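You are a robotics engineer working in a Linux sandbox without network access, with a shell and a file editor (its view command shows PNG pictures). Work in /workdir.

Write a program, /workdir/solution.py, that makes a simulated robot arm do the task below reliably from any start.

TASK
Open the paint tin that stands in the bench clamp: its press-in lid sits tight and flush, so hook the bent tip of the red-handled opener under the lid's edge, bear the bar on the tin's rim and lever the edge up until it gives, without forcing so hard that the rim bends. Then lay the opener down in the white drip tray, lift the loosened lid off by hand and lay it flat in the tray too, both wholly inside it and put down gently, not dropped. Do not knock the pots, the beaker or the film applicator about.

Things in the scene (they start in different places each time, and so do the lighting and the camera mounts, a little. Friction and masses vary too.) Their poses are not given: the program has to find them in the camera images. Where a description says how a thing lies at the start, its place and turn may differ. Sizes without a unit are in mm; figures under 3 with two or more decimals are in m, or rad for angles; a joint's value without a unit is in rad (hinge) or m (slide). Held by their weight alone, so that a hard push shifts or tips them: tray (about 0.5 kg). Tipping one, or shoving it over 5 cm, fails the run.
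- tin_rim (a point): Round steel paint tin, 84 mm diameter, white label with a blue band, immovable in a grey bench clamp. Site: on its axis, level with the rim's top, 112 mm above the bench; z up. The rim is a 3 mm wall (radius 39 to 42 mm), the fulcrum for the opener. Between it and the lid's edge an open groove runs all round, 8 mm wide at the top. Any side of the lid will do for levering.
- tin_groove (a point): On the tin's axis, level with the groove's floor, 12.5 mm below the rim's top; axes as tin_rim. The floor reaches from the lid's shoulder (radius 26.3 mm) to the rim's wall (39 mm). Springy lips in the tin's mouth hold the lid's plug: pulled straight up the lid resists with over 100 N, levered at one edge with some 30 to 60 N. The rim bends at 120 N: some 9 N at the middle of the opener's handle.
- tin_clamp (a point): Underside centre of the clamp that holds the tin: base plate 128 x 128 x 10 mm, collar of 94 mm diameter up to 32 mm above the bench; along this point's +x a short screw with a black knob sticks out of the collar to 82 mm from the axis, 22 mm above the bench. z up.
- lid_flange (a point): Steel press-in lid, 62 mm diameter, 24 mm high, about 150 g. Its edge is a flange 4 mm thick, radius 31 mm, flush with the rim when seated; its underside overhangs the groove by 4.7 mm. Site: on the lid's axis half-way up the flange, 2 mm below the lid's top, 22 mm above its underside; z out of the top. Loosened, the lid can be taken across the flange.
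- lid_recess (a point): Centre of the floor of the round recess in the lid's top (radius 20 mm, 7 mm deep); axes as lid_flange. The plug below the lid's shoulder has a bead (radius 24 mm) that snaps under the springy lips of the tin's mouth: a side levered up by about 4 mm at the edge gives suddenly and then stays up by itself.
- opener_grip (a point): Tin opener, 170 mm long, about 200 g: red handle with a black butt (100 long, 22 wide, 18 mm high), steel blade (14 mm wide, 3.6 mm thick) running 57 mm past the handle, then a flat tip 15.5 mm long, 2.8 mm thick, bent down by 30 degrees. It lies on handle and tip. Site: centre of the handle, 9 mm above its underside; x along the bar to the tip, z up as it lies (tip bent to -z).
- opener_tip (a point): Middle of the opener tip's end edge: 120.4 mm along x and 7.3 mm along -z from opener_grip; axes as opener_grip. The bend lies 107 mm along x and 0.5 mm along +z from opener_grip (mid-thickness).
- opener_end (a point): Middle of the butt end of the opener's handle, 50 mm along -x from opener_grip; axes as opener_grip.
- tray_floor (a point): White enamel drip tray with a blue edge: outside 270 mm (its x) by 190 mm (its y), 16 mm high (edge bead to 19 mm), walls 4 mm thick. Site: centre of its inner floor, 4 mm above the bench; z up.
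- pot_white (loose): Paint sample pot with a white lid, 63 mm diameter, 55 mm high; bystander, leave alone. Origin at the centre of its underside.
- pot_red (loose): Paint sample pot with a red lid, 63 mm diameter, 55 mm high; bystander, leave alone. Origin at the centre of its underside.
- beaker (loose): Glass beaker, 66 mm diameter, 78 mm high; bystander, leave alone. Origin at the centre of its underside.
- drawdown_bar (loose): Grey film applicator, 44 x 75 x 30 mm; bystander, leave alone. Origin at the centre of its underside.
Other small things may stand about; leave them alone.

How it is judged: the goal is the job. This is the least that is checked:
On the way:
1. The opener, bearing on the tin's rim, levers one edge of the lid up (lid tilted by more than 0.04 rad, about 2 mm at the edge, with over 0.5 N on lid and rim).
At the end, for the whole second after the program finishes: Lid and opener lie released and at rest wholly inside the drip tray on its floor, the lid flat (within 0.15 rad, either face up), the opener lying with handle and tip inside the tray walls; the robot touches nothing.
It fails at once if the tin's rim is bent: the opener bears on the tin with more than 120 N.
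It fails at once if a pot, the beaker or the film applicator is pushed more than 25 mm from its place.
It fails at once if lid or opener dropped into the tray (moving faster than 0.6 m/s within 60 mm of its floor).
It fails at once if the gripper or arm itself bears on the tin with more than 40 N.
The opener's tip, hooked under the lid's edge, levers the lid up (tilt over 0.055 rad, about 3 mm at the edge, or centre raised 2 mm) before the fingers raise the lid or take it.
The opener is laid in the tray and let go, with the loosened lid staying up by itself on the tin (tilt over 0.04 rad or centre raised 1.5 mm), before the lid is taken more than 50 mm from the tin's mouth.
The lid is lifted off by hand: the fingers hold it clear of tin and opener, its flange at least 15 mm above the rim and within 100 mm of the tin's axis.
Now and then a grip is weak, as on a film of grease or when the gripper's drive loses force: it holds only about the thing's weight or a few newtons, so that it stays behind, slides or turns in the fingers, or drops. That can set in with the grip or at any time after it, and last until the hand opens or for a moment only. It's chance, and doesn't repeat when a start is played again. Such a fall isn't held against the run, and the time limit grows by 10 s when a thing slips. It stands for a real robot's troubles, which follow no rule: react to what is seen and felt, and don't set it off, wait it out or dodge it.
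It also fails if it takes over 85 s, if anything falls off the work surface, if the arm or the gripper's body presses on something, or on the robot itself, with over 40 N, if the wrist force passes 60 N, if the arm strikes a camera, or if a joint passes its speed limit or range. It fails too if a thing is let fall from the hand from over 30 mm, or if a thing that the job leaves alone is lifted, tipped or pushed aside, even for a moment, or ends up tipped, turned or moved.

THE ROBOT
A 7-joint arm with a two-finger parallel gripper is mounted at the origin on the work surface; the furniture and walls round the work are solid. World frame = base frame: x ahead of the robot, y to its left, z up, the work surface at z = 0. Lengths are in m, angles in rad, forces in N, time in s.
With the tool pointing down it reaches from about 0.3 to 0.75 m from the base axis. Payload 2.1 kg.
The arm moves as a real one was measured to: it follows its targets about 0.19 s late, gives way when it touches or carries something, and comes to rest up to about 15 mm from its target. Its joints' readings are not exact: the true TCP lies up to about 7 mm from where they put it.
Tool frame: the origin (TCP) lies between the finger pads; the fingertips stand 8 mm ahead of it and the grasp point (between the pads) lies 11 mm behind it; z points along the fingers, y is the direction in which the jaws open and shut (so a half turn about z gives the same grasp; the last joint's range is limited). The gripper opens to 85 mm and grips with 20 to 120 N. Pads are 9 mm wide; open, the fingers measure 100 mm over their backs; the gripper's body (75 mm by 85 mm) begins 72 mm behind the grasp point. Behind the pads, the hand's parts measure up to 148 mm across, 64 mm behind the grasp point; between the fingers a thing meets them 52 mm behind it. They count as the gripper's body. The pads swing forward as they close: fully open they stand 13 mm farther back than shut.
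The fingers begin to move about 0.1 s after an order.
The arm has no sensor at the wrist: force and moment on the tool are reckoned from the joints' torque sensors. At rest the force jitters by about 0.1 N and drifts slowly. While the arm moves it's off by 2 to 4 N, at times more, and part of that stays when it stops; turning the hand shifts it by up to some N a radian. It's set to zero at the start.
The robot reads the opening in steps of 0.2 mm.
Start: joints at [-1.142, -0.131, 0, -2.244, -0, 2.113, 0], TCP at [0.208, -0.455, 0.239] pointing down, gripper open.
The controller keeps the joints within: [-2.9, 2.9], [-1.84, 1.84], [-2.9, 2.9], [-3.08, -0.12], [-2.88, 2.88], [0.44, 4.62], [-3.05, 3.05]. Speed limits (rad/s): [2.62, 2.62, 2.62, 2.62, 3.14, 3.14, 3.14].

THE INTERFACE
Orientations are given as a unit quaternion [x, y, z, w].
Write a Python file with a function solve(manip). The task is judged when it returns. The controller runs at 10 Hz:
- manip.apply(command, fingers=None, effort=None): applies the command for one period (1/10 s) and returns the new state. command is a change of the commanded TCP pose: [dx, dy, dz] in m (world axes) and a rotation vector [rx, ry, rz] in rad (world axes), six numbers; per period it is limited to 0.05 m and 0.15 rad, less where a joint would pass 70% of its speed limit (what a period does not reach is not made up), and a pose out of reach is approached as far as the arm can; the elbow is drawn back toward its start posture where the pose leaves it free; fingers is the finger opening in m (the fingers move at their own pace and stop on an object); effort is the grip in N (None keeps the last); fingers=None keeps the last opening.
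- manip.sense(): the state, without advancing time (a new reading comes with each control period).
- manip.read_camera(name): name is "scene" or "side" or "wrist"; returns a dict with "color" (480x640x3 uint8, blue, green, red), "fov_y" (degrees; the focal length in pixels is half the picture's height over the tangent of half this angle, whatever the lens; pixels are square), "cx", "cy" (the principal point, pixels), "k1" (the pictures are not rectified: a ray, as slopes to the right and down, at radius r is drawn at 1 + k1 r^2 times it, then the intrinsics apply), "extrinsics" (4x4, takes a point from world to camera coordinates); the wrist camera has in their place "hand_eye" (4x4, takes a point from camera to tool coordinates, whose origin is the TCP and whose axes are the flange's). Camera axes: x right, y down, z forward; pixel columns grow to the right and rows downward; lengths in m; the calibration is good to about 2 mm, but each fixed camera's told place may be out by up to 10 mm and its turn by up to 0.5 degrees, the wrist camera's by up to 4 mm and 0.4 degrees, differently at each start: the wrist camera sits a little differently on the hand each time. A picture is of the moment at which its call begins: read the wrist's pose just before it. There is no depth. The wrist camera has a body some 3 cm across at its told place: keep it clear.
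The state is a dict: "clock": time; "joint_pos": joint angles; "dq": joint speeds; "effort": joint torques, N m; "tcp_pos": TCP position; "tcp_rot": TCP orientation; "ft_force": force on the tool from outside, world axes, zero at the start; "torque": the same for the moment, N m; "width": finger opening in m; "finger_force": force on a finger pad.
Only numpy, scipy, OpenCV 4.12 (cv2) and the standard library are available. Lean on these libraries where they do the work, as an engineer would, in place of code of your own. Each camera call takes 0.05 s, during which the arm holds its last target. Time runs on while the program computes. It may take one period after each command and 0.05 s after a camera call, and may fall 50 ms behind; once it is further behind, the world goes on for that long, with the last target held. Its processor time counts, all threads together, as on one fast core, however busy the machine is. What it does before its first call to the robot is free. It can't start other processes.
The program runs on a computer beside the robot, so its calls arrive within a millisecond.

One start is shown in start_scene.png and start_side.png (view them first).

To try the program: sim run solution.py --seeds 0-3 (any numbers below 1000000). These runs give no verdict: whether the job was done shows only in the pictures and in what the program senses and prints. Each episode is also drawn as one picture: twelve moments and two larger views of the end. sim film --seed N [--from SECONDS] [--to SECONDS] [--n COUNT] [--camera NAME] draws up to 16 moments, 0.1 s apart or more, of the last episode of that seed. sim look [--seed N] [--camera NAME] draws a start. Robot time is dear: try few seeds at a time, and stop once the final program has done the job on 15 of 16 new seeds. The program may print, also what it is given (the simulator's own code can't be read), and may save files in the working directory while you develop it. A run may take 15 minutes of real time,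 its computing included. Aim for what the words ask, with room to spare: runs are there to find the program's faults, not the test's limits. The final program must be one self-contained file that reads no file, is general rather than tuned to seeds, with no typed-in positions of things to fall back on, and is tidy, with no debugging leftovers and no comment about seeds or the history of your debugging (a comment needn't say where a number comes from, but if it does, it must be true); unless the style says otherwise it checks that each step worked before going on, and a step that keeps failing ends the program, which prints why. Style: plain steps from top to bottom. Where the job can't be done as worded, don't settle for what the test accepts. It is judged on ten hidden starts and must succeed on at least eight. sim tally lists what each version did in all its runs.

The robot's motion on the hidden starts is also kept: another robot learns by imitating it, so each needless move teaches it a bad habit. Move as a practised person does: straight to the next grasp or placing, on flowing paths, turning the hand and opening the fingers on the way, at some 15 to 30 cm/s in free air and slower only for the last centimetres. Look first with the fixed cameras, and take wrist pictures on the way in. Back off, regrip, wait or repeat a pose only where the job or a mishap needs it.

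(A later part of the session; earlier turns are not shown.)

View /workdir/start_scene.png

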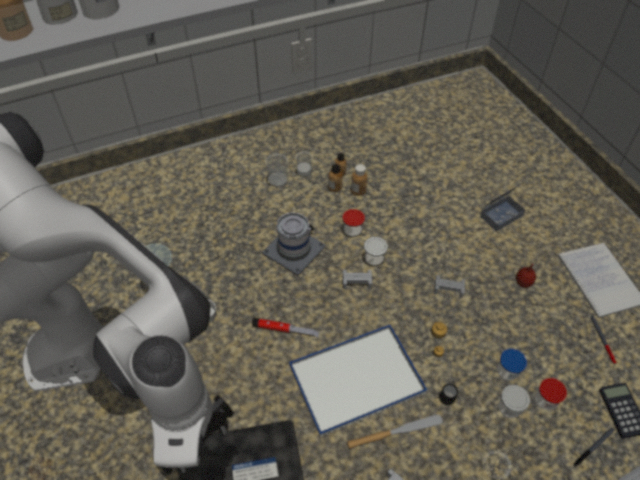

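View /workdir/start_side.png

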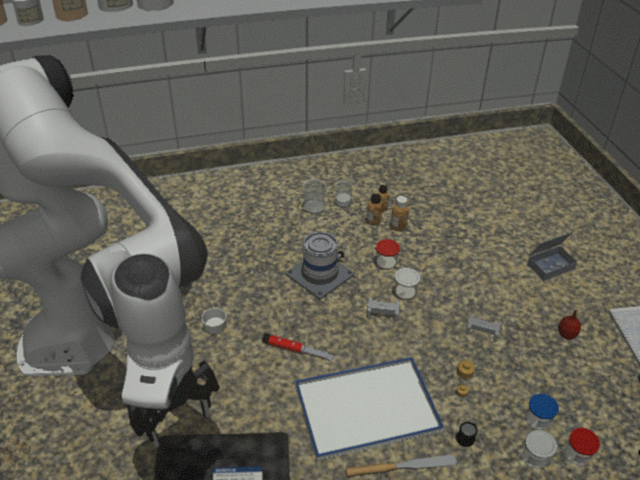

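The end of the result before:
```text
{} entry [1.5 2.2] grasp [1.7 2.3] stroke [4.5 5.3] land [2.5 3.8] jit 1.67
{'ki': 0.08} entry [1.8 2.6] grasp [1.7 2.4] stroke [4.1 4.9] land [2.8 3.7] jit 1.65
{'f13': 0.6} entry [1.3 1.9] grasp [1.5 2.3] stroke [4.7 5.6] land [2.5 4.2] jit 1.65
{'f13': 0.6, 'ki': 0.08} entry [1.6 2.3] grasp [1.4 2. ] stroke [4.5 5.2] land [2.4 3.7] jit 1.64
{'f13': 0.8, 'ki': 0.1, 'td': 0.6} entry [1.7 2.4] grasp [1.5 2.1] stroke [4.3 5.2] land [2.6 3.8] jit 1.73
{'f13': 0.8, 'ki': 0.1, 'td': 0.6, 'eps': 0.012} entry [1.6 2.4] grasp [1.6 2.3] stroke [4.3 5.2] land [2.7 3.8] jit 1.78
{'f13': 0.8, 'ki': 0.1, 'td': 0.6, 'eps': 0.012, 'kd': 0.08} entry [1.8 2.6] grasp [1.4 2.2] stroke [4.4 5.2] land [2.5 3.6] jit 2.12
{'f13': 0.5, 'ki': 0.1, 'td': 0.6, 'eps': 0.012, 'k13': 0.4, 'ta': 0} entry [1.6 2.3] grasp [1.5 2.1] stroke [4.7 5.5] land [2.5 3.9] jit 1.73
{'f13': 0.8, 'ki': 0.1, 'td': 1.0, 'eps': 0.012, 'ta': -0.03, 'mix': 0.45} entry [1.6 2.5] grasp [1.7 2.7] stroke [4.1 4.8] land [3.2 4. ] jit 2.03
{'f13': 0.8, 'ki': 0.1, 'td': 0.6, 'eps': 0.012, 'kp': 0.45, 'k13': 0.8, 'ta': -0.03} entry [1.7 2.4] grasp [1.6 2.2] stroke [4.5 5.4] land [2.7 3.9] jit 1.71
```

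```bash
cd /workdir; python3 - <<'E'
import re
s=open('dev.py').read()
def rep(a,b):
    global s
    assert s.count(a)==1,(s.count(a),a); s=s.replace(a,b)
def between(a,b,new):
    global s
    i=s.index(a);j=s.index(b,i);s=s[:i]+new+s[j:]
s=re.sub(r"G = dict\(.*\)\n","",s)
rep("JOINT_INERTIA, FLANGE_INERTIA = [0.25, 0.3, 0.2, 0.1, 0.04, 0.04, 0.04], [1.9] * 3 + [0.0] * 3","JOINT_INERTIA, FLANGE_INERTIA = [0.18, 0.22, 0.15, 0.07, 0.03, 0.03, 0.03], [1.4] * 3 + [0.0] * 3")
rep("FRICTION = np.array([0.5, 0.5, 0.4, 0.48, 0.68, 0.37, 0.24])","FRICTION = np.array([0.3, 0.5, 0.24, 0.48, 0.68, 0.37, 0.24])\nFEEDBACK = np.array([0.37, 0.63, 0.37, 0.63, 0.63, 0.63, 0.63])")
between("        speed = inverse @ self.velocity(t + G","        self.sent = displaced(self.sent",'''        speed = inverse @ self.velocity(t + 0.015)
        acceleration = inverse @ (self.velocity(t - 0.02) - self.velocity(t - 0.12)) / 0.1
        wanted = inverse @ self.velocity(t + 0.065) + 6.0 * error + 0.23 * drift
        self.sliding += 0.37 * (np.tanh(wanted / 0.018) - self.sliding)
        torque = FRICTION * self.sliding + damping @ speed + inertia @ acceleration + self.load * J[2]
        if not self.touching:
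            self.bias += 0.18 * np.clip(self.error, -0.003, 0.003)
        offset = self.bias + J @ (np.linalg.solve(stiffness, torque) + FEEDBACK * error + 0.05 * drift)
        command = twist(displaced(self.pose(t - 0.03), offset), self.sent)
        command /= max(1, np.linalg.norm(command[:3]) / 0.049, np.linalg.norm(command[3:]) / 0.149,
                       *np.abs(inverse @ command) / JOINT_STEP)
''')
rep('''    def lower(self, depth, speed=0.02, force=2.0, give=0.0013):''','''    def lower(self, depth, aside=0.0, speed=0.02, force=2.0, give=0.0013):''')
rep("self.move(depth / speed, self.goal[:3] - depth * UP)\n        self.wait(0.3)","self.move(depth / speed, self.goal[:3] - depth * UP + aside)\n        self.wait(0.3)\n        self.touching = True")
rep("                self.goal[2], self.touching = self.place[2], True\n","                self.goal[2] = self.place[2]\n")
between("    def close(self","    def open(self",'''    def close(self, effort, widths, weight):
        """Grip a thing that reads between the two widths; from now on tick raises Slipped if it is lost."""
        self.fingers, self.effort, self.touching = max(widths[0] - 0.006, 0.0), effort, True
        self.wait(0.2)
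        for _ in range(6):
            before = self.state["width"]
            self.tick()
            if before - self.state["width"] < 0.0005:
                break
        print('   closed', self.now, self.state["width"], self.state["finger_force"], self.error * 1000, self.state["ft_force"]) #D
        if not widths[0] < self.state["width"] < widths[1] or self.state["finger_force"] < 0.3 * effort:
            self.open(self.state["width"] + 0.007)
            raise Slipped("the fingers got no firm hold")
        self.load, self.least_width = weight, widths[0]

''')
s=s.replace("arm.close(effort=100, least_width=0.008, weight=1.9)","arm.close(100, (0.008, 0.03), weight=2.1)")
between("def hook_tip","def take_hooked_opener",'''def hook_tip(arm, hold, tin, heading):
    """Lower the tip into the groove until it feels the floor; returns the tin's place and the fulcrum."""
    radius = ENTRY_R
    for _ in range(3):
        seen = locate_tin(look_holding(arm, hold)[0], tin, 0.03)
        tin = tin if seen is None else seen
        arm.move(0.9, aim_tip(hold, tin, heading, radius, 0.025 if seen is None else 0.012))
        arm.run(0.55)
        seen = locate_tin(look_holding(arm, hold)[0], tin, 0.012)
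        if seen is None:
            continue
        tin = seen
        arm.move(0.6, aim_tip(hold, tin, heading, radius, 0.008))
        touched = arm.lower(0.026, aside=0.0025 * along(heading))
        p, R = arm.tcp
        tip, heel = p + in_hand(hold, np.array([TIP, HEEL])) @ R.T
        tip_radius = np.hypot(*(tip - tin)[:2])
        print('   tip', arm.now, (tip - tin) @ bar_rot(heading, 0) * 1000, 'heel', (heel - tin) @ bar_rot(heading, 0) * 1000) #D
        if touched and -0.016 < tip[2] - tin[2] < -0.005 and tip_radius < RIM_INNER:
            return tin, at_height(tin - FULCRUM_R * along(heading), heel[2])
        print("the tip missed the groove")
        radius += 0.0015 if tip_radius < ENTRY_R else -0.0015
        arm.travel(aim_tip(hold, tin, heading, radius, 0.02), heading, arm.goal[4])
        arm.run(0.3)
    raise Slipped("the tip is not where it was measured")


def push_handle_down(arm, hold, fulcrum):
    """Turn the opener about the rim until its tip is level; False if it gave in the fingers on the way.

    The heel is steered a little beyond the fulcrum, so that the arm's give keeps the tip under the lid.
    """
    arm.steer_by(in_hand(hold, HEEL))
    pitch = END_PITCH - lean_of(hold)
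    stroke = 0.8 + (arm.goal[4] - pitch) / rad(22)
    arm.move(0.7, fulcrum)
    arm.move(stroke, fulcrum + 0.003 * along(arm.goal[3]) - 0.001 * UP, pitch=pitch)
    next_look = arm.now + 0.55 * stroke
    try:
        while arm.left() > 0.15:
            arm.tick()
            trace.append('%.0f:%s' % (np.degrees(np.arcsin(-(arm.tcp[1] @ hold.R @ TIP_DIR)[2])), np.round((arm.place - fulcrum) @ bar_rot(arm.goal[3], 0) * 1000, 1))) #D
            if np.linalg.norm(arm.state["ft_force"]) > 15:
                raise Failed("the lid does not give to a force that the rim can bear")
            if arm.now > next_look:
                next_look += 0.8
                if has_shifted(arm.look()[1], hold, 3.0):
                    return False
    except Slipped:
        return False
    print('   stroke', *trace[4::5]); trace.clear() #D
    return True


''')
s=s.replace("aim_tip(arm, hold,","aim_tip(hold,").replace("heading, 0.034, 0.03)","heading, ENTRY_R, 0.03)")
rep("FULCRUM_R = 0.0385","ENTRY_R, FULCRUM_R = 0.0342, 0.0382")
rep("arm.move(1.5, aim_tip(hold, tin, heading, ENTRY_R, 0.03), heading,","arm.travel(aim_tip(hold, tin, heading, ENTRY_R, 0.03), heading,")
rep("arm.move(1.0, arm.goal[:3] - 0.025 * along(heading) + 0.025 * UP, pitch=rad(-5) - lean_of(hold), delay=0.45)","arm.move(1.1, arm.goal[:3] - 0.025 * along(heading) + 0.025 * UP, pitch=rad(-7) - lean_of(hold), delay=0.45)")
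rep("arm.move(0.7, arm.goal[:3] - 0.018 * along(heading) + 0.001 * UP)","arm.move(0.7, arm.goal[:3] - 0.021 * along(heading) + 0.002 * UP)")
between("    arm.fingers = 0.072 if on_tin","def lid_spot",'''    arm.fingers = 0.070 if on_tin else 0.085
    arm.run(0.4)
    for _ in range(3):
        seen = locate_lid(arm.look()[0], lid, 0.025, either_face=not on_tin)
        if seen is not None:
            break
        arm.wait(0.2)
    else:
        return False
    if on_tin:
        arm.move(1.0, seen + 0.008 * UP)
        arm.lower(0.02)
        arm.move(0.3, arm.goal[:3] - 0.001 * UP)
        for arm.fingers in (0.067, 0.064, 0.061, 0.058):  # slowly, or the fingertips bounce over the flange
            arm.tick()
        arm.close(80, (0.05, 0.061), weight=1.6)
    else:
        arm.move(1.1, at_height(seen, 0.014))
        arm.run(0.15)
        arm.close(80, (0.038, 0.061), weight=1.6)
    return True


def lift_lid(arm):
    """Draw the lid straight up until it is clear."""
    arm.move(0.7 + (RIM_Z + 0.06 - arm.goal[2]) / 0.2, at_height(arm.goal, RIM_Z + 0.06))
    while arm.left() > 0.45 or arm.error[2] > 0.012:
        arm.tick()
        trace.append('%.1f' % arm.state["ft_force"][2]) #D
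        if arm.state["ft_force"][2] < -30 or arm.left() < -1:
            arm.open(0.063)
            arm.run()
            raise Failed("the lid is still stuck in the tin")
    print('   lifted', *trace); trace.clear() #D


''')
s=s.replace("self.trace","trace").replace("    trace = [] #D\n","").replace("TRIES = 4\n","TRIES = 4\ntrace = [] #D\n")
rep("            arm.open(0.072)\n            lid = seat","            arm.move(0.7, at_height(arm.goal, max(arm.goal[2], RIM_Z + 0.04 if on_tin else 0.06)))\n            arm.run(0.4)\n            lid = seat")
open('dev.py','w').write(s)
E
cat > t.py <<'E'
from dev import *
exec(open('off.py').read())
log,pics=load('f');W=[(s,c) for n,s,c in pics if n=='wrist']
w,h=wv(*W[1],np.array([-2,-1.9,1.6])/1000);print(W[1][0]['clock'])
cs,t=cv2.findContours(red_mask(w),cv2.RETR_CCOMP,2);print([(cv2.contourArea(c),cv2.boundingRect(c)) for c,x in zip(cs,t[0]) if x[3]>=0]);cv2.imwrite('m.png',w.img)
E
python3 t.py; cat dev.py rec.py > try.py; sim run try.py --seeds 5,1,2
```

View /workdir/m.png

```text
2.85
[(73.5, (260, 325, 11, 11))]
seed 5: ran (28.75 s)
  peaks (forces smoothed over 0.04 s; joint_speed as a share of its limit): {'wrist_N': 12.85, 'joint_speed': 0.33}
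  printed:
       survey [0.56 0.15 0.11] Tray(centre=array([ 0.57, -0.26,  0.  ]), turn=0.14194269109667013) Pose(origin=array([ 0.55, -0.07,  0.01]), heading=1.684626889161772, pitch=0.0)
       mount [ 2.52  1.77 -0.79] 0.3838553198661998
       opener 2.5 Pose(origin=array([ 0.55, -0.08,  0.01]), heading=1.6999837984079884, pitch=0.0) [-1.51  0.77 -0.17  0.27  0.87  0.98]
       opener 3.15 Pose(origin=array([ 0.55, -0.08,  0.01]), heading=1.6989141372724172, pitch=0.0) [-0.88 -2.15 -0.19 -0.51 -0.53 -4.95]
       closed 4.15 0.017278 101.01796375238791 [-1.04  0.18 -0.58  0.02  1.6   1.84] [ 1.05 -4.65  5.63]
       shift [-0.04 -0.06 -0.02 -0.02]
       shift [ 0.01 -0.03  0.01 -0.02]
       shift [ 0.03 -0.05  0.01 -0.05]
       held [-10.08   0.42  -2.98] [ 0.16 -0.51]
       shift [ 0.03 -0.13  0.09 -0.1 ]
       tin [561.56 145.49 111.06] [-0.09  6.96 -0.94] [52, 46, 40] 133
       shift [ 0.05 -0.14  0.1  -0.12]
       tin [562.55 145.91 111.27] [0.99 0.42 0.21] [56, 49, 46] 148
       touch 8.75 199.8/0.9/-3.6 198.4/-0.7/-3.3 196.0/-1.5/-2.3 192.5/-1.4/-2.5 188.8/-0.7/-2.3 185.4/-0.0/-2.9 182.6/0.4/-1.5 181.6/0.4/0.5 181.6/-1.3/0.9
       tip 8.75 [-31.16  -2.   -10.34] heel [-36.15  -2.01   0.12]
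       shift [ 0.   -0.05  0.01 -0.  ]
       shift [-0.09 -0.15  0.06  0.19]
       shift [-0.12  0.13  0.05  0.22]
       stroke 71:[ 1.  -3.5  0.3] 64:[ 1.5 -1.  -0.1] 54:[ 2.8  0.2 -1. ] 41:[2.7 1.8 1.1] 27:[ 3.4 -0.5 -0.4] 15:[ 3.4  1.3 -0.5] 6:[ 3.3  0.5 -0.5]
       lift 9.62 40 34 0.41978335053423355
       shift [0.02 0.03 0.05 0.  ]
       touch 16.8 18.9/0.8/-2.4 13.1/0.4/-1.4 9.9/0.5/0.1 9.6/0.9/1.0 9.7/-1.5/3.8
       laid [[ 41.02  52.98   4.99]
     [-93.21 -51.99  12.29]]
       lid [565.55 148.91 114.27] [3. 3. 0.] 0.77
       touch 21.4 121.5/0.9/1.3 118.1/-0.3/1.3 115.1/-0.4/1.7 114.1/-0.1/7.6 114.0/-2.2/10.5
       closed 22.1 0.056561 84.01763352099806 [-0.37  1.79 -1.82  2.02  1.18  1.71] [ 3.13 -2.48  4.46]
       lifted 5.2 2.5 -1.6 -4.6 -3.2 -2.9 -0.2 -1.1
       touch 26.2 36.7/-0.1/-1.2 32.5/-0.2/-0.8 31.6/0.5/-0.5 31.4/-1.1/3.3 31.3/-3.8/5.9
       lid [ 643.14 -287.38   28.  ] [1. 0. 0.] 0.75
       lid at [ 70.99 -30.14  28.  ]
    done: opener and lid lie in the tray
    log 55675
seed 1: ran (46.2 s)
  peaks (forces smoothed over 0.04 s; joint_speed as a share of its limit): {'wrist_N': 16.75, 'joint_speed': 0.47}
  printed:
       survey [0.67 0.11 0.11] Tray(centre=array([ 0.62, -0.3 ,  0.  ]), turn=-0.022844862146808254) Pose(origin=array([ 0.61, -0.02,  0.01]), heading=4.8480369157379295, pitch=0.0)
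       mount [-2.42 -2.17  0.69] 0.16710340316558359
       opener 3.2 Pose(origin=array([ 0.61, -0.02,  0.01]), heading=4.890219657170944, pitch=0.0) [-1.47 -1.88  0.68 -5.29 -0.22 -0.93]
       opener 3.85 Pose(origin=array([ 0.61, -0.03,  0.01]), heading=4.890664404428121, pitch=0.0) [ 0.27 -1.43  0.28  0.09  0.44  5.48]
       closed 4.85 0.017115000000000002 100.25638579332735 [ 0.15  0.71 -0.26 10.02 -1.18 -5.27] [-6.12 10.07  0.5 ]
       shift [ 0.01 -0.06  0.01 -0.1 ]
       shift [ 0.01 -0.05 -0.04 -0.05]
       shift [-0.07 -0.1  -0.07 -0.08]
       held [-12.52  -0.05  -2.83] [ 0.01 -1.08]
       shift [-0.29 -0.31 -0.36 -0.38]
       tin [665.1  115.88 111.93] [-4.24  6.25 -0.07] [72, 53, 48] 164
       shift [-0.24 -0.32 -0.34 -0.37]
       tin [665.44 116.04 112.39] [0.34 0.16 0.46] [70, 51, 48] 145
       touch 11.95 198.9/-0.6/-1.0 196.2/-0.6/-1.9 193.2/-0.0/-0.5 191.5/0.6/-1.6 189.0/-0.4/-0.9 185.6/-0.9/-0.8 181.8/-0.5/-1.5 180.0/0.4/1.0 180.0/-0.5/1.6 179.9/-2.8/2.3
       tip 11.95 [-29.88   0.19 -10.56] heel [-34.96   0.18  -0.15]
       shift [-0.34 -0.09 -0.42 -0.18]
       shift [-0.4   0.07 -0.45 -0.08]
       shift [-0.47  0.19 -0.36  0.18]
       stroke 70:[ 2.4 -2.3  0.3] 63:[ 0.7 -1.5 -0.2] 53:[ 2.3 -0.1 -1.1] 40:[ 3.1  0.8 -0.7] 26:[ 3.   1.3 -0.3] 14:[ 3.   1.7 -1.4] 6:[ 3.2  1.  -0.8]
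       lift 9.31 40 34 0.4531437350640318
       shift [-0.4   0.02 -0.38 -0.09]
       touch 20.0 16.1/0.5/-4.7 12.3/0.7/-4.2 10.9/1.1/2.7 11.1/0.0/1.1 11.3/-2.9/1.0
       laid [[ 41.65  52.65   5.76]
     [-93.02 -51.75  13.06]]
       lid [670.44 118.04 115.39] [5. 2. 0.] 0.61
       touch 24.6 121.6/1.2/0.2 118.9/0.7/0.6 117.2/-0.1/0.1 114.7/-1.2/6.9 114.6/-1.6/5.4
       closed 25.4 0.04401 7.052274020122695 [  6.27  -3.87  -6.14   4.44 -14.42  -2.06] [-10.66   3.52   9.79]
    the lid slipped: the fingers got no firm hold
       lid [670.44 116.04 115.39] [5. 0. 0.] 0.58
       touch 29.15 122.4/0.7/-1.5 119.2/-0.1/-1.2 116.6/-0.4/-1.8 114.9/-0.5/1.1 114.8/-1.9/4.2
       closed 29.95 0.04401 2.346641805324907 [-3.82  0.99 -5.99 -0.06  9.93  3.24] [-2.5  -1.32  4.14]
    the lid slipped: the fingers got no firm hold
       lid [670.44 117.04 115.39] [5. 1. 0.] 0.56
       touch 33.7 122.2/0.8/1.0 119.0/0.1/0.1 116.6/-0.2/0.2 114.9/-0.5/2.6 114.9/-1.9/5.3
       closed 34.5 0.04401 2.4091507614502916 [-3.14  0.5  -6.01 -0.09  8.22  1.93] [-2.73 -2.03  5.35]
    the lid slipped: the fingers got no firm hold
       lid [670.44 117.04 115.39] [5. 1. 0.] 0.57
       touch 38.25 122.0/0.9/-0.7 118.9/0.3/0.0 116.6/-0.1/-0.0 115.0/-0.5/3.3 114.9/-1.9/5.2
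       closed 39.05 0.04401 2.484763928296161 [-2.93  0.1  -5.98 -0.28  7.73  0.96] [-1.25 -1.12  5.18]
    the lid slipped: the fingers got no firm hold
       lid [670.44 117.04 115.39] [5. 1. 0.] 0.58
       touch 42.8 122.0/1.0/0.2 118.9/0.3/-0.4 116.6/-0.1/-0.1 115.0/-0.6/3.0 114.9/-1.9/4.4
       closed 43.6 0.04401 2.504543769045995 [-3.08 -0.03 -5.99 -1.43  8.14  1.15] [-1.19 -0.34  4.05]
    the lid slipped: the fingers got no firm hold
    stopped: the lid could not be brought to the tray
    log 60649
seed 2: ran (41.35 s)
  peaks (forces smoothed over 0.04 s; joint_speed as a share of its limit): {'wrist_N': 5.94, 'joint_speed': 0.37}
  printed:
       survey [0.67 0.16 0.11] Tray(centre=array([ 0.56, -0.17,  0.  ]), turn=0.05982156807509509) Pose(origin=array([0.47, 0.04, 0.01]), heading=0.663754552182553, pitch=0.0)
       mount [-3.9   1.21 -1.  ] 0.5378833794558204
       opener 2.6 Pose(origin=array([0.47, 0.02, 0.01]), heading=0.6844422660473258, pitch=0.0) [ 3.95  6.04  1.66  6.98 -1.3   3.19]
       opener 3.25 Pose(origin=array([0.47, 0.02, 0.01]), heading=0.6859949004354141, pitch=0.0) [-0.42 -1.67  0.73 -4.86 -3.42  2.18]
       closed 4.25 0.017115000000000002 100.48493796124717 [-0.36  0.44  0.53  0.25  0.76  2.67] [-1.73 -2.64  1.  ]
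       shift [-0.02 -0.05 -0.04  0.  ]
       shift [-0.03 -0.09 -0.03 -0.02]
       shift [-0.03 -0.13 -0.03 -0.09]
       held [-9.53  0.02 -0.59] [ 0.69 -1.17]
       shift [-0.01 -0.44 -0.05 -0.41]
       tin [668.39 148.87 113.19] [3.23 1.88 1.19] [34, 24, 36] 75
       shift [-0.03 -0.49 -0.04 -0.45]
       tin [668.48 148.85 114.86] [ 0.1  -0.02  1.67] [30, 26, 34] 54
       touch 8.95 202.7/-1.0/-1.8 200.5/-1.7/-1.2 197.5/-1.5/-1.6 194.3/-0.9/-2.0 190.9/-0.4/-2.2 187.8/0.1/-2.6 185.3/0.1/-1.9 183.4/-0.3/-1.4 182.9/-1.0/0.4 183.0/-2.8/0.2
       tip 8.95 [-31.42  -1.35 -10.67] heel [-36.46  -1.4   -0.24]
       shift [-0.18 -0.09 -0.13 -0.19]
       shift [-0.25 -0.02 -0.09 -0.07]
       shift [-0.13  0.23 -0.16  0.  ]
       stroke 70:[ 2.6 -1.4  0.4] 63:[ 2.   0.3 -0.3] 53:[ 1.7  0.6 -1.5] 41:[ 1.9  1.1 -1.4] 26:[1.5 2.  0.1] 14:[ 1.7  1.2 -1.1] 6:[ 2.3  0.1 -1.5]
    the lid did not stay up
       shift [-0.02 -0.49 -0.03 -0.46]
       tin [668.76 149.5  116.35] [0.28 0.65 1.49] [33, 16, 34] 48
       shift [-0.04 -0.51 -0.04 -0.45]
       tin [670.01 151.51 121.55] [1.25 2.   5.2 ] [28, 19, 28] 39
       shift [-0.03 -0.51 -0.04 -0.46]
       tin [669.57 151.09 119.9 ] [0.81 1.59 3.55] [30, 17, 31] 40
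       shift [-0.03 -0.52 -0.02 -0.46]
       tin [668.87 149.74 116.56] [0.11 0.24 0.22] [36, 20, 36] 55
       touch 20.25 206.5/-4.9/-1.6 200.6/-2.8/-3.0 197.2/0.1/-2.9 195.6/1.2/-2.1 194.5/-0.0/-2.0 192.3/-1.8/-2.0 188.7/-2.6/-2.8 184.9/-1.9/-1.8 184.1/-0.8/-0.1 184.2/-2.3/0.1
       tip 20.25 [-32.93  -0.05 -12.55] heel [-37.77  -0.18  -2.02]
       shift [-0.1  -0.22 -0.13 -0.2 ]
       shift [-0.19  0.01 -0.12 -0.08]
       shift [-0.11  0.24 -0.16  0.  ]
       stroke 71:[ 2.5 -1.   0.8] 65:[1.1 0.1 0.1] 54:[ 0.9  0.6 -1. ] 42:[ 2.5  1.4 -1.3] 27:[4.1 2.3 0.2] 16:[4.4 1.7 0.2] 7:[ 3.2 -0.5 -0.5]
    the lid did not stay up
       shift [-0.02 -0.48 -0.02 -0.46]
       tin [669.95 153.03 125.9 ] [1.08 3.29 9.33] [30, 16, 33] 35
       shift [-0.02 -0.48 -0.02 -0.45]
       tin [669.72 153.13 125.05] [0.85 3.39 8.49] [26, 17, 29] 38
       shift [-0.04 -0.5  -0.03 -0.45]
       tin [667.79 147.45 112.65] [-1.08 -2.29 -3.91] [18, 26, 34] 45
       shift [-0.03 -0.5  -0.02 -0.45]
       tin [667.73 147.71 112.81] [-0.06  0.26  0.15] [22, 25, 36] 47
       touch 31.65 199.4/0.3/-2.2 197.5/-0.3/-2.1 195.2/-0.5/-1.6 192.5/-0.6/-1.8 189.3/-0.6/-2.1 186.1/-0.4/-2.1 184.2/-0.2/1.0 184.0/-1.2/1.2 183.5/-3.7/3.1
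       tip 31.65 [-32.53  -1.06  -9.35] heel [-37.4   -1.17   1.16]
       shift [-0.15 -0.04 -0.15 -0.17]
       shift [-0.21  0.14 -0.1  -0.07]
       shift [-0.09  0.28 -0.16  0.01]
       stroke 71:[ 2.2 -1.3  0.6] 65:[ 1.3 -0.8  0. ] 54:[ 2.5  0.1 -1.1] 42:[ 3.5  0.9 -1.4] 27:[6.2 2.  0.3] 16:[ 4.8  1.5 -0.5] 7:[ 2.9 -0.5 -1.6]
    the lid did not stay up
    stopped: the lid does not stay up
    log 32153
seed 1 drawn, picture: /workdir/pics/film_29_1.png
seed 2 drawn, picture: /workdir/pics/film_29_2.png
seed 5 drawn, picture: /workdir/pics/film_29_5.png
3 run
```

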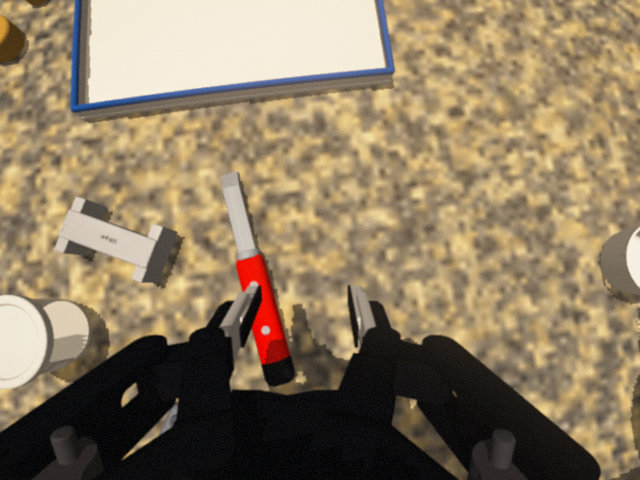

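```bash
cd /workdir; cp d/run_60649.pkl d/run_h.pkl; cp d/run_32153.pkl d/run_i.pkl; cp d/run_55675.pkl d/run_j.pkl; sim film --seed 1 --from 24.4 --to 25.5 --n 12 --camera wrist; python3 - <<'E'
import pickle,numpy as np,glob,os,shutil
np.set_printoptions(precision=1,suppress=True)
for k,t0,t1 in(('h',24.3,25.5),('j',21.1,22.3)):
    log,pics=pickle.load(open(f'd/run_{k}.pkl','rb'))
    for c,f,e,s in log:
        if t0<s['clock']<t1: print(k,'%.2f'%s['clock'],s['tcp_pos']*1000,f,'%.1f'%(s['width']*1000),'%.1f'%s['finger_force'],s['ft_force'])
shutil.copy(max(glob.glob('pics/*'),key=os.path.getmtime),'m.png')
E
```

View /workdir/m.png

```text
picture: /workdir/pics/part_0_1.png
h 24.40 [670.7 117.6 117.2] 0.07 69.9 0.0 [-3.8  0.9  0.1]
h 24.50 [670.9 117.1 114.7] 0.07 69.9 5.0 [-5.1  1.   6.9]
h 24.60 [671.3 117.2 114.6] 0.07 69.9 2.7 [-6.1  0.2  5.4]
h 24.70 [671.3 117.2 114.5] 0.067 69.9 4.2 [-6.   0.2  8.3]
h 24.80 [672.4 116.5 115.5] 0.064 67.0 1.1 [-3.6  0.1  1.7]
h 24.90 [672.  116.9 116.4] 0.061 64.1 2.8 [-3.5 -0.7  3. ]
h 25.00 [670.9 118.1 117. ] 0.058 61.0 0.4 [-3.1 -0.2 -0.8]
h 25.10 [670.  118.8 117.2] 0.044000000000000004 58.0 5.1 [-4.9 -1.2  4.7]
h 25.20 [665.4 121.2 120.5] 0.044000000000000004 45.2 6.0 [-10.9   1.4   5. ]
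h 25.30 [664.2 121.9 119.7] 0.044000000000000004 44.0 6.1 [-8.2  2.7  8.7]
h 25.40 [664.3 121.7 119.7] 0.044000000000000004 44.0 7.1 [-10.7   3.5   9.8]
j 21.20 [566.1 148.4 115.1] 0.07 69.9 0.0 [ 3.8 -2.7  1.7]
j 21.30 [566.4 148.4 114.1] 0.07 69.9 3.1 [ 2.4 -3.5  7.6]
j 21.40 [566.5 148.3 114. ] 0.07 69.9 4.6 [ 0.8 -2.4 10.5]
j 21.50 [566.5 148.3 113.9] 0.067 69.9 5.5 [ 0.  -2.3 12.9]
j 21.60 [567.7 147.5 115. ] 0.064 67.0 2.0 [ 2.8 -2.1  3.7]
j 21.70 [566.6 148.9 115.7] 0.061 64.1 0.4 [ 3.8 -1.7  0.9]
j 21.80 [565.6 147.8 114.4] 0.058 61.3 15.8 [ 3.8 -1.4 -0.3]
j 21.90 [565.6 147.  114. ] 0.044000000000000004 58.8 48.5 [ 4.1 -0.9  2.5]
j 22.00 [565.9 147.1 114.8] 0.044000000000000004 56.6 83.9 [ 2.9 -2.5  3.9]
j 22.10 [565.9 147.  114.7] 0.044000000000000004 56.6 84.0 [ 3.1 -2.5  4.5]
j 22.20 [565.9 147.  114.6] 0.044000000000000004 56.6 84.2 [ 2.1 -2.6  5.2]
```

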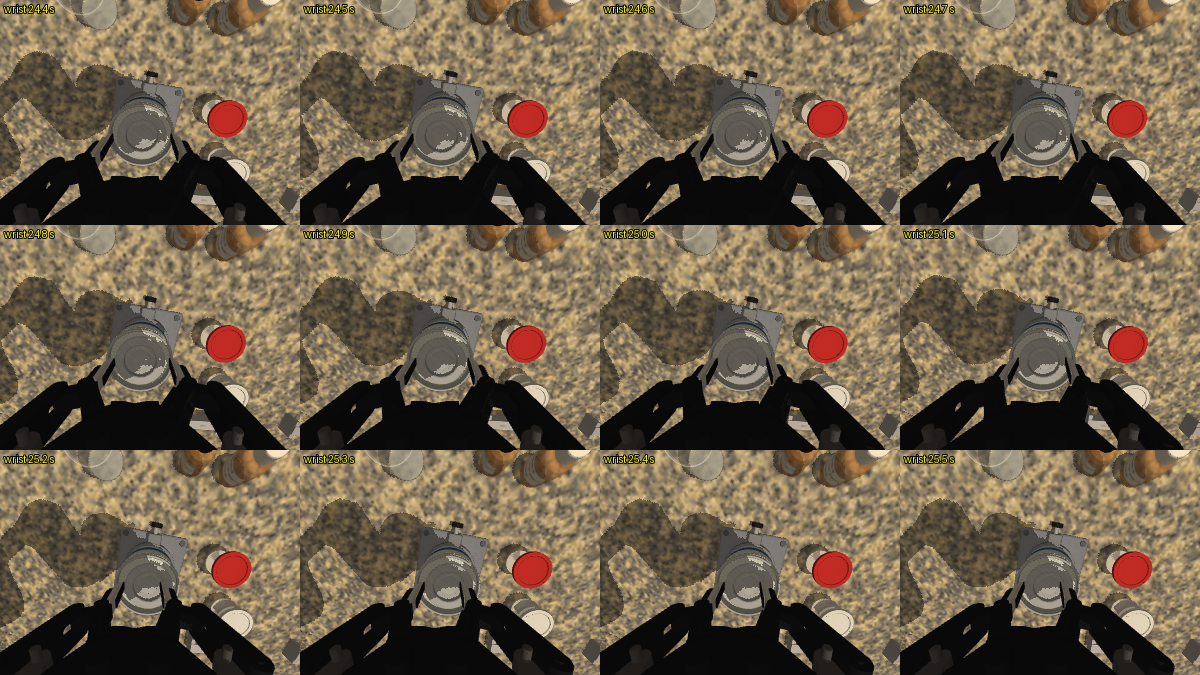

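```bash
cd /workdir; cat > t.py <<'E'
from dev import *
exec(open('off.py').read())
ims=[]
for k,t0,t1,tin,m in(('h',16.5,18,[.6654,.116,.1124],[-2.4,-2.2,.7]),('j',13.5,15,[.5625,.1459,.1113],[2.5,1.8,-.8]),('g',13,13.3,[.668,.1483,.111],[-4,1.2,-1]),('f',17,17.3,[.6648,.1156,.112],[-2,-1.9,1.6]),('d',12.7,12.9,[.5628,.1465,.1118],[2.2,1.5,-1.7]),('i',13.8,15,[.6685,.1488,.112],[-4,1.2,-1])):
    log,pics=load(k);W=[(s,c) for n,s,c in pics if n=='wrist' and t0<s['clock']<t1];print(k,[w[0]['clock'] for w in W])
    w,h=wv(*W[0],np.array(m)/1000);x=int(w.project(np.array(tin))[0])
    ims.append(cv2.resize(w.img[0:130,x-70:x+70],None,fx=4.6,fy=4.6,interpolation=cv2.INTER_CUBIC))
cv2.imwrite('m.png',np.vstack([np.hstack(ims[:3]),np.hstack(ims[3:])]))
E
python3 t.py
```

View /workdir/m.png

```text
h [17.2]
j [14.1, 14.95]
g [13.05]
f [17.1]
d [12.8]
i [14.2, 14.35, 14.5]
```

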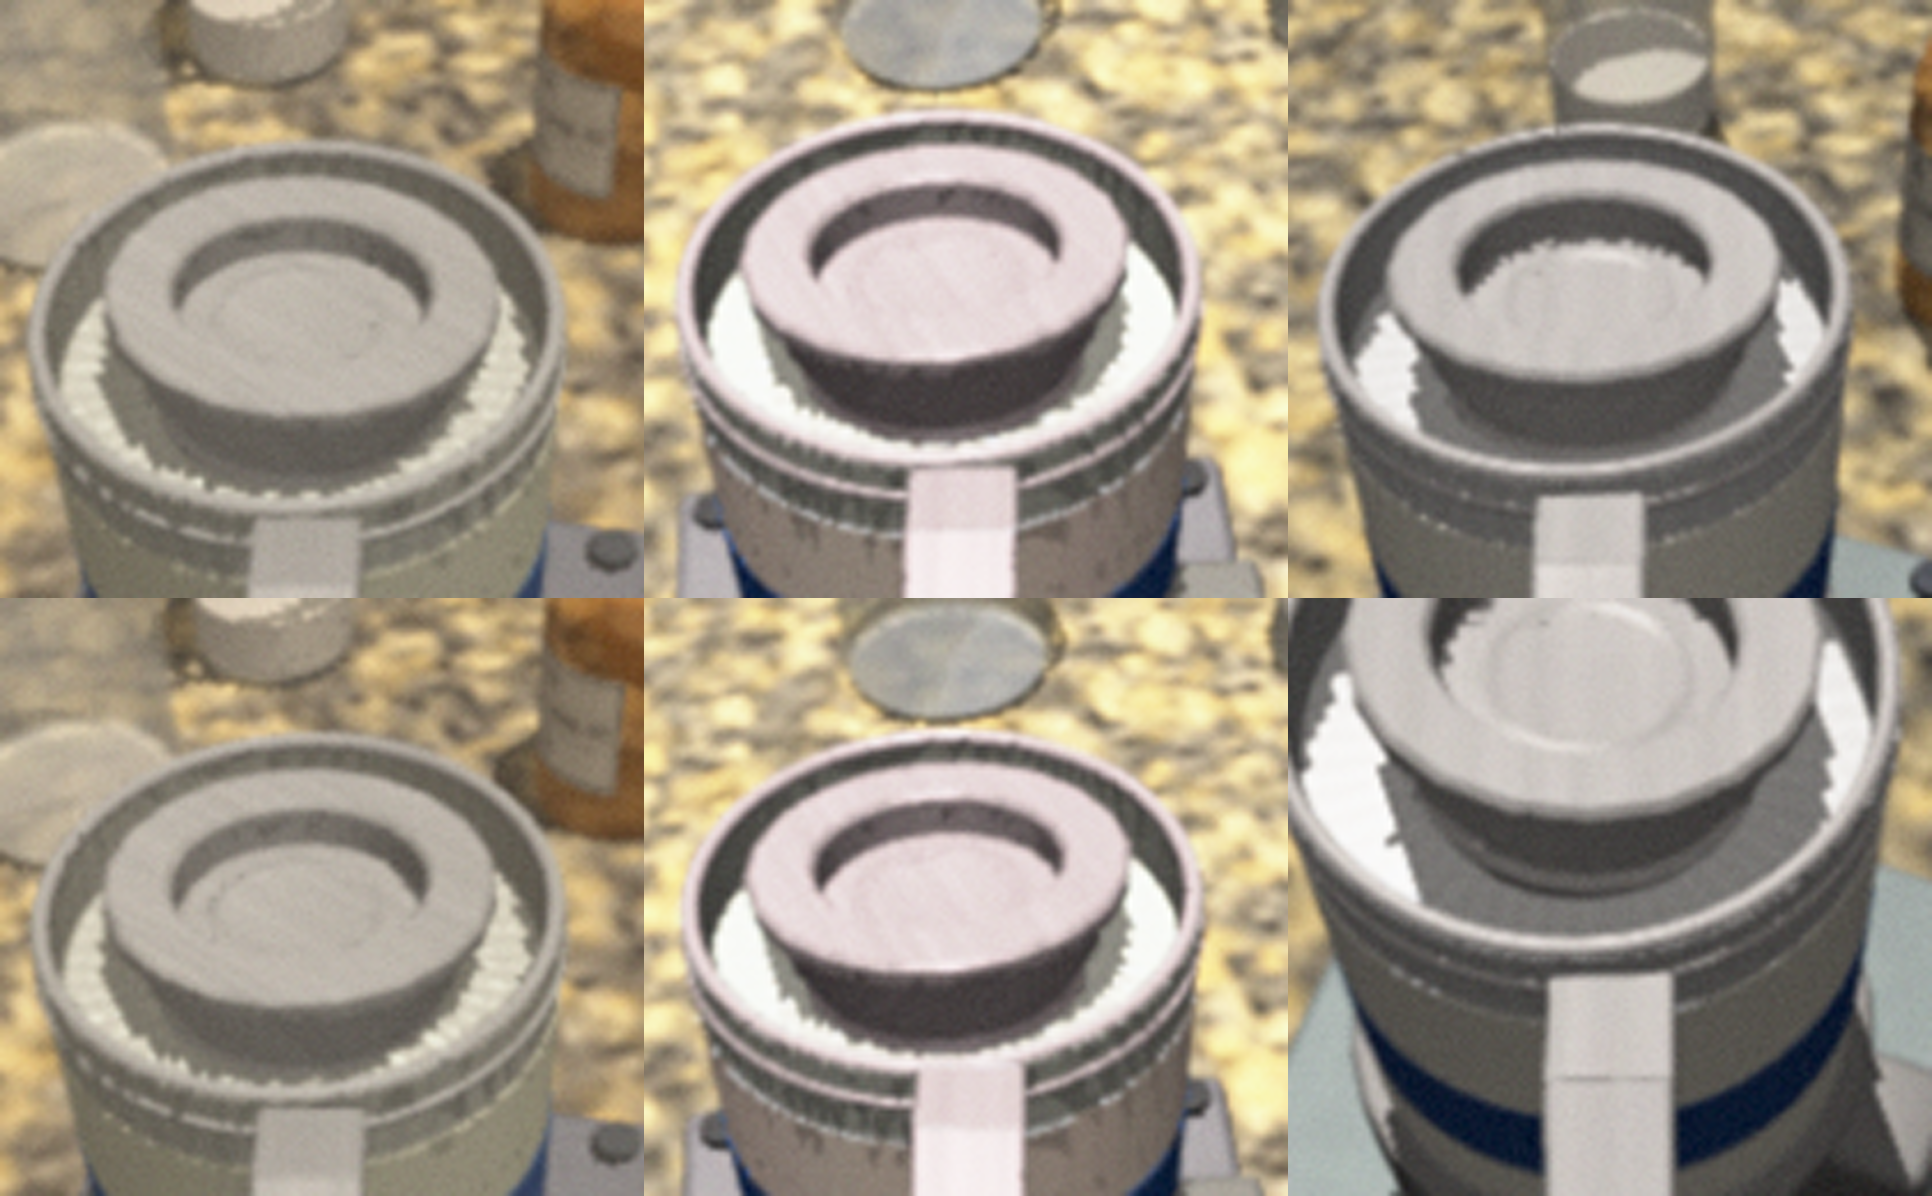

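```bash
cd /workdir; python3 - <<'E'
s=open('dev.py').read()
def rep(a,b):
    global s
    assert s.count(a)==1,(s.count(a),a); s=s.replace(a,b)
def between(a,b,new):
    global s
    i=s.index(a);j=s.index(b,i);s=s[:i]+new+s[j:]
rep('''    _, best, _, at = cv2.minMaxLoc(score)
    return guess + np.r_[np.array(at) - steps, 0] / 1000, best / rings.sum()''','''    _, best, _, at = cv2.minMaxLoc(cv2.resize(score, None, fx=5, fy=5, interpolation=cv2.INTER_CUBIC))
    return guess + np.r_[(np.array(at) - 2) / 5 - steps, 0] / 1000, best / rings.sum()''')
rep('''    arm.fingers = 0.045
    located = False''','''    located = False''')
rep('''        pose = locate_lying(arm.look()[0], opener)
''','''        pose = locate_lying(arm.look()[0], opener)
        arm.fingers = 0.045
''')
between('''    """Draw the tip out from under''',"    for _ in range(3):\n        lift",'''    """Ease the freed edge up a little more, draw the tip out; returns whether the lid stays up."""
    heading = arm.goal[3]
    arm.move(0.6, arm.goal[:3] + 0.008 * UP)
    arm.move(0.8, arm.goal[:3] - 0.02 * along(heading), delay=0.45)
    arm.move(1.1, arm.goal[:3] - 0.01 * along(heading) + 0.035 * UP, pitch=rad(-7) - lean_of(hold), delay=0.95)
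    while arm.left() > .9: arm.tick(); trace.append('%.1f/%.1f' % ((arm.place[2] - tin[2]) * 1000, arm.state['ft_force'][2])) #D
    print('   out', *trace); trace.clear() #D
    arm.run(0.4)
''')
rep('''        arm.lower(0.02)
        arm.move(0.3, arm.goal[:3] - 0.001 * UP)
''','''        arm.run(0.55)
        closer = locate_lid(arm.look()[0], seen, 0.005)
        if closer is not None:
            across = along(arm.goal[3] + np.pi / 2)
            arm.move(0.4, arm.goal[:3] + across * ((closer - seen) @ across))
        arm.lower(0.02)
        v = arm.look()[0]; x = locate_lid(v, seen, 0.005); print('   off', (x - arm.place) @ bar_rot(arm.goal[3], 0) * 1000, arm.error * 1000) #D
        arm.move(0.3, arm.goal[:3] - 0.003 * UP)
''')
open('dev.py','w').write(s)
E
cat dev.py rec.py > try.py; sim run try.py --seeds 1,2 | grep -v shift
```

```text
seed 1: ran (47.9 s)
  peaks (forces smoothed over 0.04 s; joint_speed as a share of its limit): {'wrist_N': 18.08, 'joint_speed': 0.47}
  printed:
       survey [0.67 0.11 0.11] Tray(centre=array([ 0.62, -0.3 ,  0.  ]), turn=-0.022844862146808254) Pose(origin=array([ 0.61, -0.02,  0.01]), heading=4.8480369157379295, pitch=0.0)
       mount [-2.42 -2.17  0.69] 0.16710340316558359
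       opener 3.2 Pose(origin=array([ 0.61, -0.02,  0.01]), heading=4.889883210819315, pitch=0.0) [-1.48 -1.89  0.67 -5.29 -0.22 -0.92]
       opener 3.85 Pose(origin=array([ 0.61, -0.03,  0.01]), heading=4.890635221339129, pitch=0.0) [ 0.29 -1.42  0.33  0.08  0.38  5.43]
       closed 4.85 0.017115000000000002 100.26737265885458 [ 0.05  0.69 -0.33 10.05 -1.14 -5.45] [-6.06 10.08  0.51]
       held [-12.49  -0.04  -2.74] [-0.02 -1.15]
       tin [665.1  115.87 111.87] [-4.24  6.26 -0.13] [72, 54, 47] 165
       tin [665.43 116.07 112.39] [0.33 0.2  0.52] [69, 50, 48] 144
       touch 11.95 198.9/-0.7/-1.0 196.2/-0.6/-1.9 193.1/-0.0/-0.6 191.2/0.6/-1.5 188.6/-0.2/-0.9 185.4/-0.6/-0.7 181.8/-0.4/-1.5 180.0/0.3/0.9 180.1/-0.6/1.5 179.9/-2.9/2.2
       tip 11.95 [-29.74   0.1  -10.38] heel [-34.84   0.09   0.02]
       stroke 70:[ 2.5 -2.3  0.3] 63:[ 0.8 -1.4 -0.2] 53:[ 2.4 -0.1 -1.2] 40:[ 3.1  0.8 -0.7] 26:[ 3.   1.3 -0.3] 14:[ 3.   1.8 -1.4] 6:[ 3.2  1.  -0.8]
       out -0.8/-6.8 -0.6/-6.7 -0.4/-7.1 -0.1/-7.5 0.3/-8.2 1.1/-9.0 1.9/-9.2 2.2/-8.9 2.3/-8.7 3.6/-7.8 6.0/-7.4 6.7/-7.8 8.1/-8.2 11.5/-7.8
       lift 9.09 40 34 0.3264737163656585
       touch 20.7 15.7/0.8/-6.3 12.8/0.7/-6.1 11.1/0.8/-3.8 11.2/-0.1/-0.7 11.3/-2.9/0.9
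       laid [[ 41.7   52.58   6.17]
     [-93.01 -51.77  13.47]]
       lid [670.23 118.07 115.39] [4.8 2.  0. ] 0.6
       lid [671.03 117.87 115.39] [ 0.8 -0.2  0. ] 0.57
       touch 25.45 121.3/0.0/0.1 119.9/-0.2/0.7 117.3/-1.0/1.3 114.5/-1.2/11.9 114.6/-1.4/7.4
       lid [670.83 118.87 115.39] [0.6 0.8 0. ] 0.65
       off [1.3  1.8  0.84] [-0.79  1.11 -1.45  6.45  2.2   2.21]
       closed 26.3 0.044173000000000004 8.630275459296968 [  6.41  -4.74  -8.29   1.08 -13.61   0.58] [-12.06   2.73   9.67]
    the lid slipped: the fingers got no firm hold
       lid [670.23 116.47 115.39] [4.8 0.4 0. ] 0.59
       lid [670.23 117.27 115.39] [0.  0.8 0. ] 0.57
       touch 30.2 121.4/-0.2/-0.2 119.6/-0.3/-0.4 117.1/-0.8/0.1 114.8/-1.0/9.8 114.8/-1.7/6.2
       lid [670.43 118.27 115.39] [0.2 1.8 0. ] 0.62
       off [1.57 0.75 0.59] [-0.26  0.18 -1.72  1.26  1.51  0.8 ]
       closed 31.05 0.04401 3.5840849288132404 [-3.27  0.31 -7.96 -0.87  9.4   2.45] [-2.05 -0.65  6.52]
    the lid slipped: the fingers got no firm hold
       lid [670.23 116.67 115.39] [4.8 0.6 0. ] 0.58
       lid [670.43 117.27 115.39] [0.2 0.6 0. ] 0.59
       touch 34.95 121.1/-0.1/1.2 119.3/0.1/1.9 116.8/-0.4/0.4 114.9/-0.8/5.1 114.8/-1.8/7.0
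       lid [670.43 118.27 115.39] [0.2 1.6 0. ] 0.63
       off [1.13 1.01 0.58] [-0.46 -0.14 -1.83 -0.03  1.99  0.37]
       closed 35.8 0.04401 3.724829552796791 [-3.17  0.48 -7.97 -0.75  9.38  2.42] [-3.48 -1.43  7.67]
    the lid slipped: the fingers got no firm hold
       lid [670.63 116.67 115.39] [5.2 0.6 0. ] 0.57
       lid [670.23 117.27 115.39] [-0.4  0.6  0. ] 0.59
       touch 39.7 121.1/-0.2/0.4 119.4/-0.0/0.6 116.9/-0.6/0.4 114.9/-0.8/5.9 114.8/-1.8/7.2
       lid [670.23 118.47 115.39] [-0.4  1.8  0. ] 0.64
       off [1.   1.04 0.56] [-0.42 -0.19 -1.84 -0.68  1.87  0.33]
       closed 40.55 0.04401 3.9841835129195147 [-3.2  -0.   -7.96 -0.9   9.71  1.17] [-3.49  0.22  7.99]
    the lid slipped: the fingers got no firm hold
       lid [670.63 116.67 115.39] [5.2 0.6 0. ] 0.57
       lid [670.23 117.27 115.39] [-0.4  0.6  0. ] 0.6
       touch 44.45 121.2/-0.1/0.8 119.4/-0.0/1.3 117.0/-0.6/0.1 114.9/-0.9/7.2 114.8/-1.8/6.1
       lid [670.23 118.47 115.39] [-0.4  1.8  0. ] 0.63
       off [0.92 0.98 0.56] [-0.35 -0.29 -1.8  -0.54  1.92 -0.17]
       closed 45.3 0.04401 3.91543540331611 [-3.3  -0.01 -7.97 -2.02  9.77  1.46] [-3.3  -2.03  7.64]
    the lid slipped: the fingers got no firm hold
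    stopped: the lid could not be brought to the tray
    log 60649
seed 2: ran (54.6 s)
  peaks (forces smoothed over 0.04 s; joint_speed as a share of its limit): {'wrist_N': 12.59, 'joint_speed': 0.37}
  printed:
       survey [0.67 0.16 0.11] Tray(centre=array([ 0.56, -0.17,  0.  ]), turn=0.05982156807509509) Pose(origin=array([0.47, 0.04, 0.01]), heading=0.663754552182553, pitch=0.0)
       mount [-3.9   1.21 -1.  ] 0.5378833794558204
       opener 2.6 Pose(origin=array([0.47, 0.02, 0.01]), heading=0.6840724549208421, pitch=0.0) [ 3.94  6.03  1.67  6.96 -1.3   3.18]
       opener 3.25 Pose(origin=array([0.47, 0.02, 0.01]), heading=0.6859207378890955, pitch=0.0) [-0.4  -1.69  0.76 -4.86 -3.45  2.17]
       closed 4.25 0.017115000000000002 100.47998905124132 [-0.34  0.44  0.54  0.24  0.69  2.7 ] [-1.71 -2.6   0.92]
       held [-9.53  0.02 -0.63] [ 0.69 -1.17]
       tin [668.38 148.83 113.1 ] [3.23 1.83 1.1 ] [34, 24, 36] 74
       tin [668.43 148.83 114.82] [0.05 0.   1.71] [30, 27, 34] 63
       touch 8.95 202.7/-1.0/-1.8 200.5/-1.7/-1.2 197.5/-1.5/-1.6 194.3/-0.9/-1.9 190.9/-0.4/-2.2 187.8/0.1/-2.6 185.3/0.2/-1.9 183.4/-0.2/-1.4 182.9/-1.0/0.4 183.0/-2.9/0.2
       tip 8.95 [-31.41  -1.34 -10.65] heel [-36.44  -1.39  -0.22]
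       stroke 70:[ 2.6 -1.4  0.4] 63:[ 2.   0.3 -0.3] 53:[ 1.7  0.6 -1.5] 41:[ 1.9  1.1 -1.5] 26:[1.5 2.  0.1] 14:[ 1.8  1.2 -1.2] 6:[ 2.3  0.1 -1.6]
       out -1.6/-1.5 -1.3/-1.8 -1.2/-2.1 -1.1/-2.0 -0.7/-2.6 0.5/-3.6 2.1/-4.1 3.7/-4.6 5.0/-5.1 5.8/-4.2 6.5/-5.2 6.7/-4.8 7.2/-4.4 9.7/-4.1
    the lid did not stay up
       tin [669.76 152.63 124.96] [ 1.32  3.8  10.15] [30, 15, 34] 35
       tin [669.39 152.65 123.4 ] [0.96 3.82 8.58] [26, 12, 31] 35
       tin [667.69 147.37 112.44] [-0.74 -1.46 -2.37] [20, 20, 34] 42
       tin [667.8  147.71 113.18] [-0.63 -1.12 -1.63] [21, 22, 34] 43
       tin [667.83 147.95 113.54] [-0.6  -0.88 -1.27] [23, 19, 34] 41
       tin [667.85 147.91 113.62] [-0.58 -0.92 -1.19] [23, 19, 34] 42
    the opener slipped: the tip is not where it was measured
       touch 25.05 122.3/1.4/-3.1 115.1/2.3/-2.4 110.4/2.2/-1.5 105.3/1.4/-2.2 98.4/-0.0/-1.8 89.8/-0.4/-0.4 80.4/0.2/-1.2 71.3/1.0/-1.8 62.5/1.3/-2.0 53.9/1.1/-2.2 45.4/0.8/-2.1 37.0/0.6/-2.7 29.0/0.7/-1.9 22.0/1.0/-1.7 16.0/1.2/-2.6 14.9/1.2/0.9 14.9/-2.4/3.8 14.8/-5.8/5.2
       laid [[ 43.15  53.21   1.7 ]
     [-88.42 -55.07   9.  ]]
       opener 27.85 Pose(origin=array([ 0.51, -0.21,  0.01]), heading=0.7448374164761045, pitch=0.0) [ 1.5  -1.62 -1.36 -7.45  0.64 -3.28]
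       opener 28.5 Pose(origin=array([ 0.51, -0.21,  0.01]), heading=0.7451940535406014, pitch=0.0) [-0.34 -1.11  2.06  1.51 -1.98 -2.18]
       closed 29.5 0.017115000000000002 100.58474967901333 [-0.54  1.2  -0.19 -4.53  1.26  3.57] [-3.82 -2.89 -0.01]
       held [-9.58  0.21 -1.5 ] [ 0.36 -0.44]
       tin [666.13 141.8  111.46] [ 0.98 -5.2  -0.54] [18, 37, 35] 44
       tin [668.54 150.82 116.7 ] [3.39 3.83 4.7 ] [62, 32, 39] 90
       touch 34.3 203.5/0.4/-1.7 201.0/0.8/-2.7 199.5/0.6/-2.4 197.8/-0.3/-1.2 194.9/-1.3/-1.0 191.1/-1.4/-1.1 187.2/-0.5/-2.0 184.2/0.4/-2.6 183.2/0.8/-0.8 183.2/-0.5/-0.6 183.1/-2.4/-0.6
       tip 34.3 [-31.53  -2.08 -13.96] heel [-36.46  -2.09  -3.47]
       stroke 70:[ 2.3 -2.   0.1] 64:[ 2.7 -0.3 -0.5] 54:[ 2.2  0.2 -1.8] 41:[ 3.4  0.7 -1.5] 27:[ 4.3  1.8 -0.3] 16:[ 3.1  0.9 -0.9] 6:[ 4.   0.3 -0.1]
       out -3.3/-1.9 -3.2/-2.2 -3.0/-2.6 -2.8/-2.6 -2.5/-3.0 -1.8/-4.1 -0.6/-4.9 0.5/-5.2 1.4/-5.1 1.9/-4.5 2.6/-4.8 2.7/-6.2 4.0/-5.4 8.1/-4.6
       lift 5.56 40 34 0.5671039750981612
       touch 42.75 20.1/1.6/-2.3 14.0/0.2/-1.8 10.9/-0.1/1.1 11.2/-0.0/2.9 11.3/-2.9/5.9
       laid [[ 41.22  52.94   7.01]
     [-92.49 -52.69  14.31]]
       lid [670.94 153.22 119.7 ] [2.4 2.4 0. ] 0.75
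       lid [670.34 153.42 119.7 ] [-0.6  0.2  0. ] 0.74
       touch 47.5 126.5/-0.9/-0.2 124.3/-1.1/0.0 121.1/-1.2/-1.0 117.4/-0.7/-1.1 114.6/-0.0/10.4 114.8/-0.2/4.5 114.6/-3.0/7.5
       lid [670.74 154.02 119.7 ] [-0.2  0.8  0. ] 0.72
       off [0.53 0.89 5.07] [-1.07  0.12 -3.01  2.03  1.77  2.52]
       closed 48.25 0.056561 83.99414347593847 [-1.5   1.5  -4.25  5.04  4.92  2.04] [ 0.4  -2.58  3.58]
       lifted 4.5 2.4 -1.2 -4.0 -3.6 -3.2 -1.8 -2.4
       touch 52.05 36.4/-1.4/-1.2 31.3/0.2/5.6 31.5/1.8/-1.3 31.2/-1.0/1.6 31.0/-3.5/4.3
       lid [ 627.7  -209.12   28.  ] [ 0.6 -2.4  0. ] 0.82
       lid at [ 70.46 -32.43  28.  ]
    done: opener and lid lie in the tray
    log 32153
seed 1 drawn, picture: /workdir/pics/film_31_1.png
seed 2 drawn, picture: /workdir/pics/film_31_2.png
2 run
```

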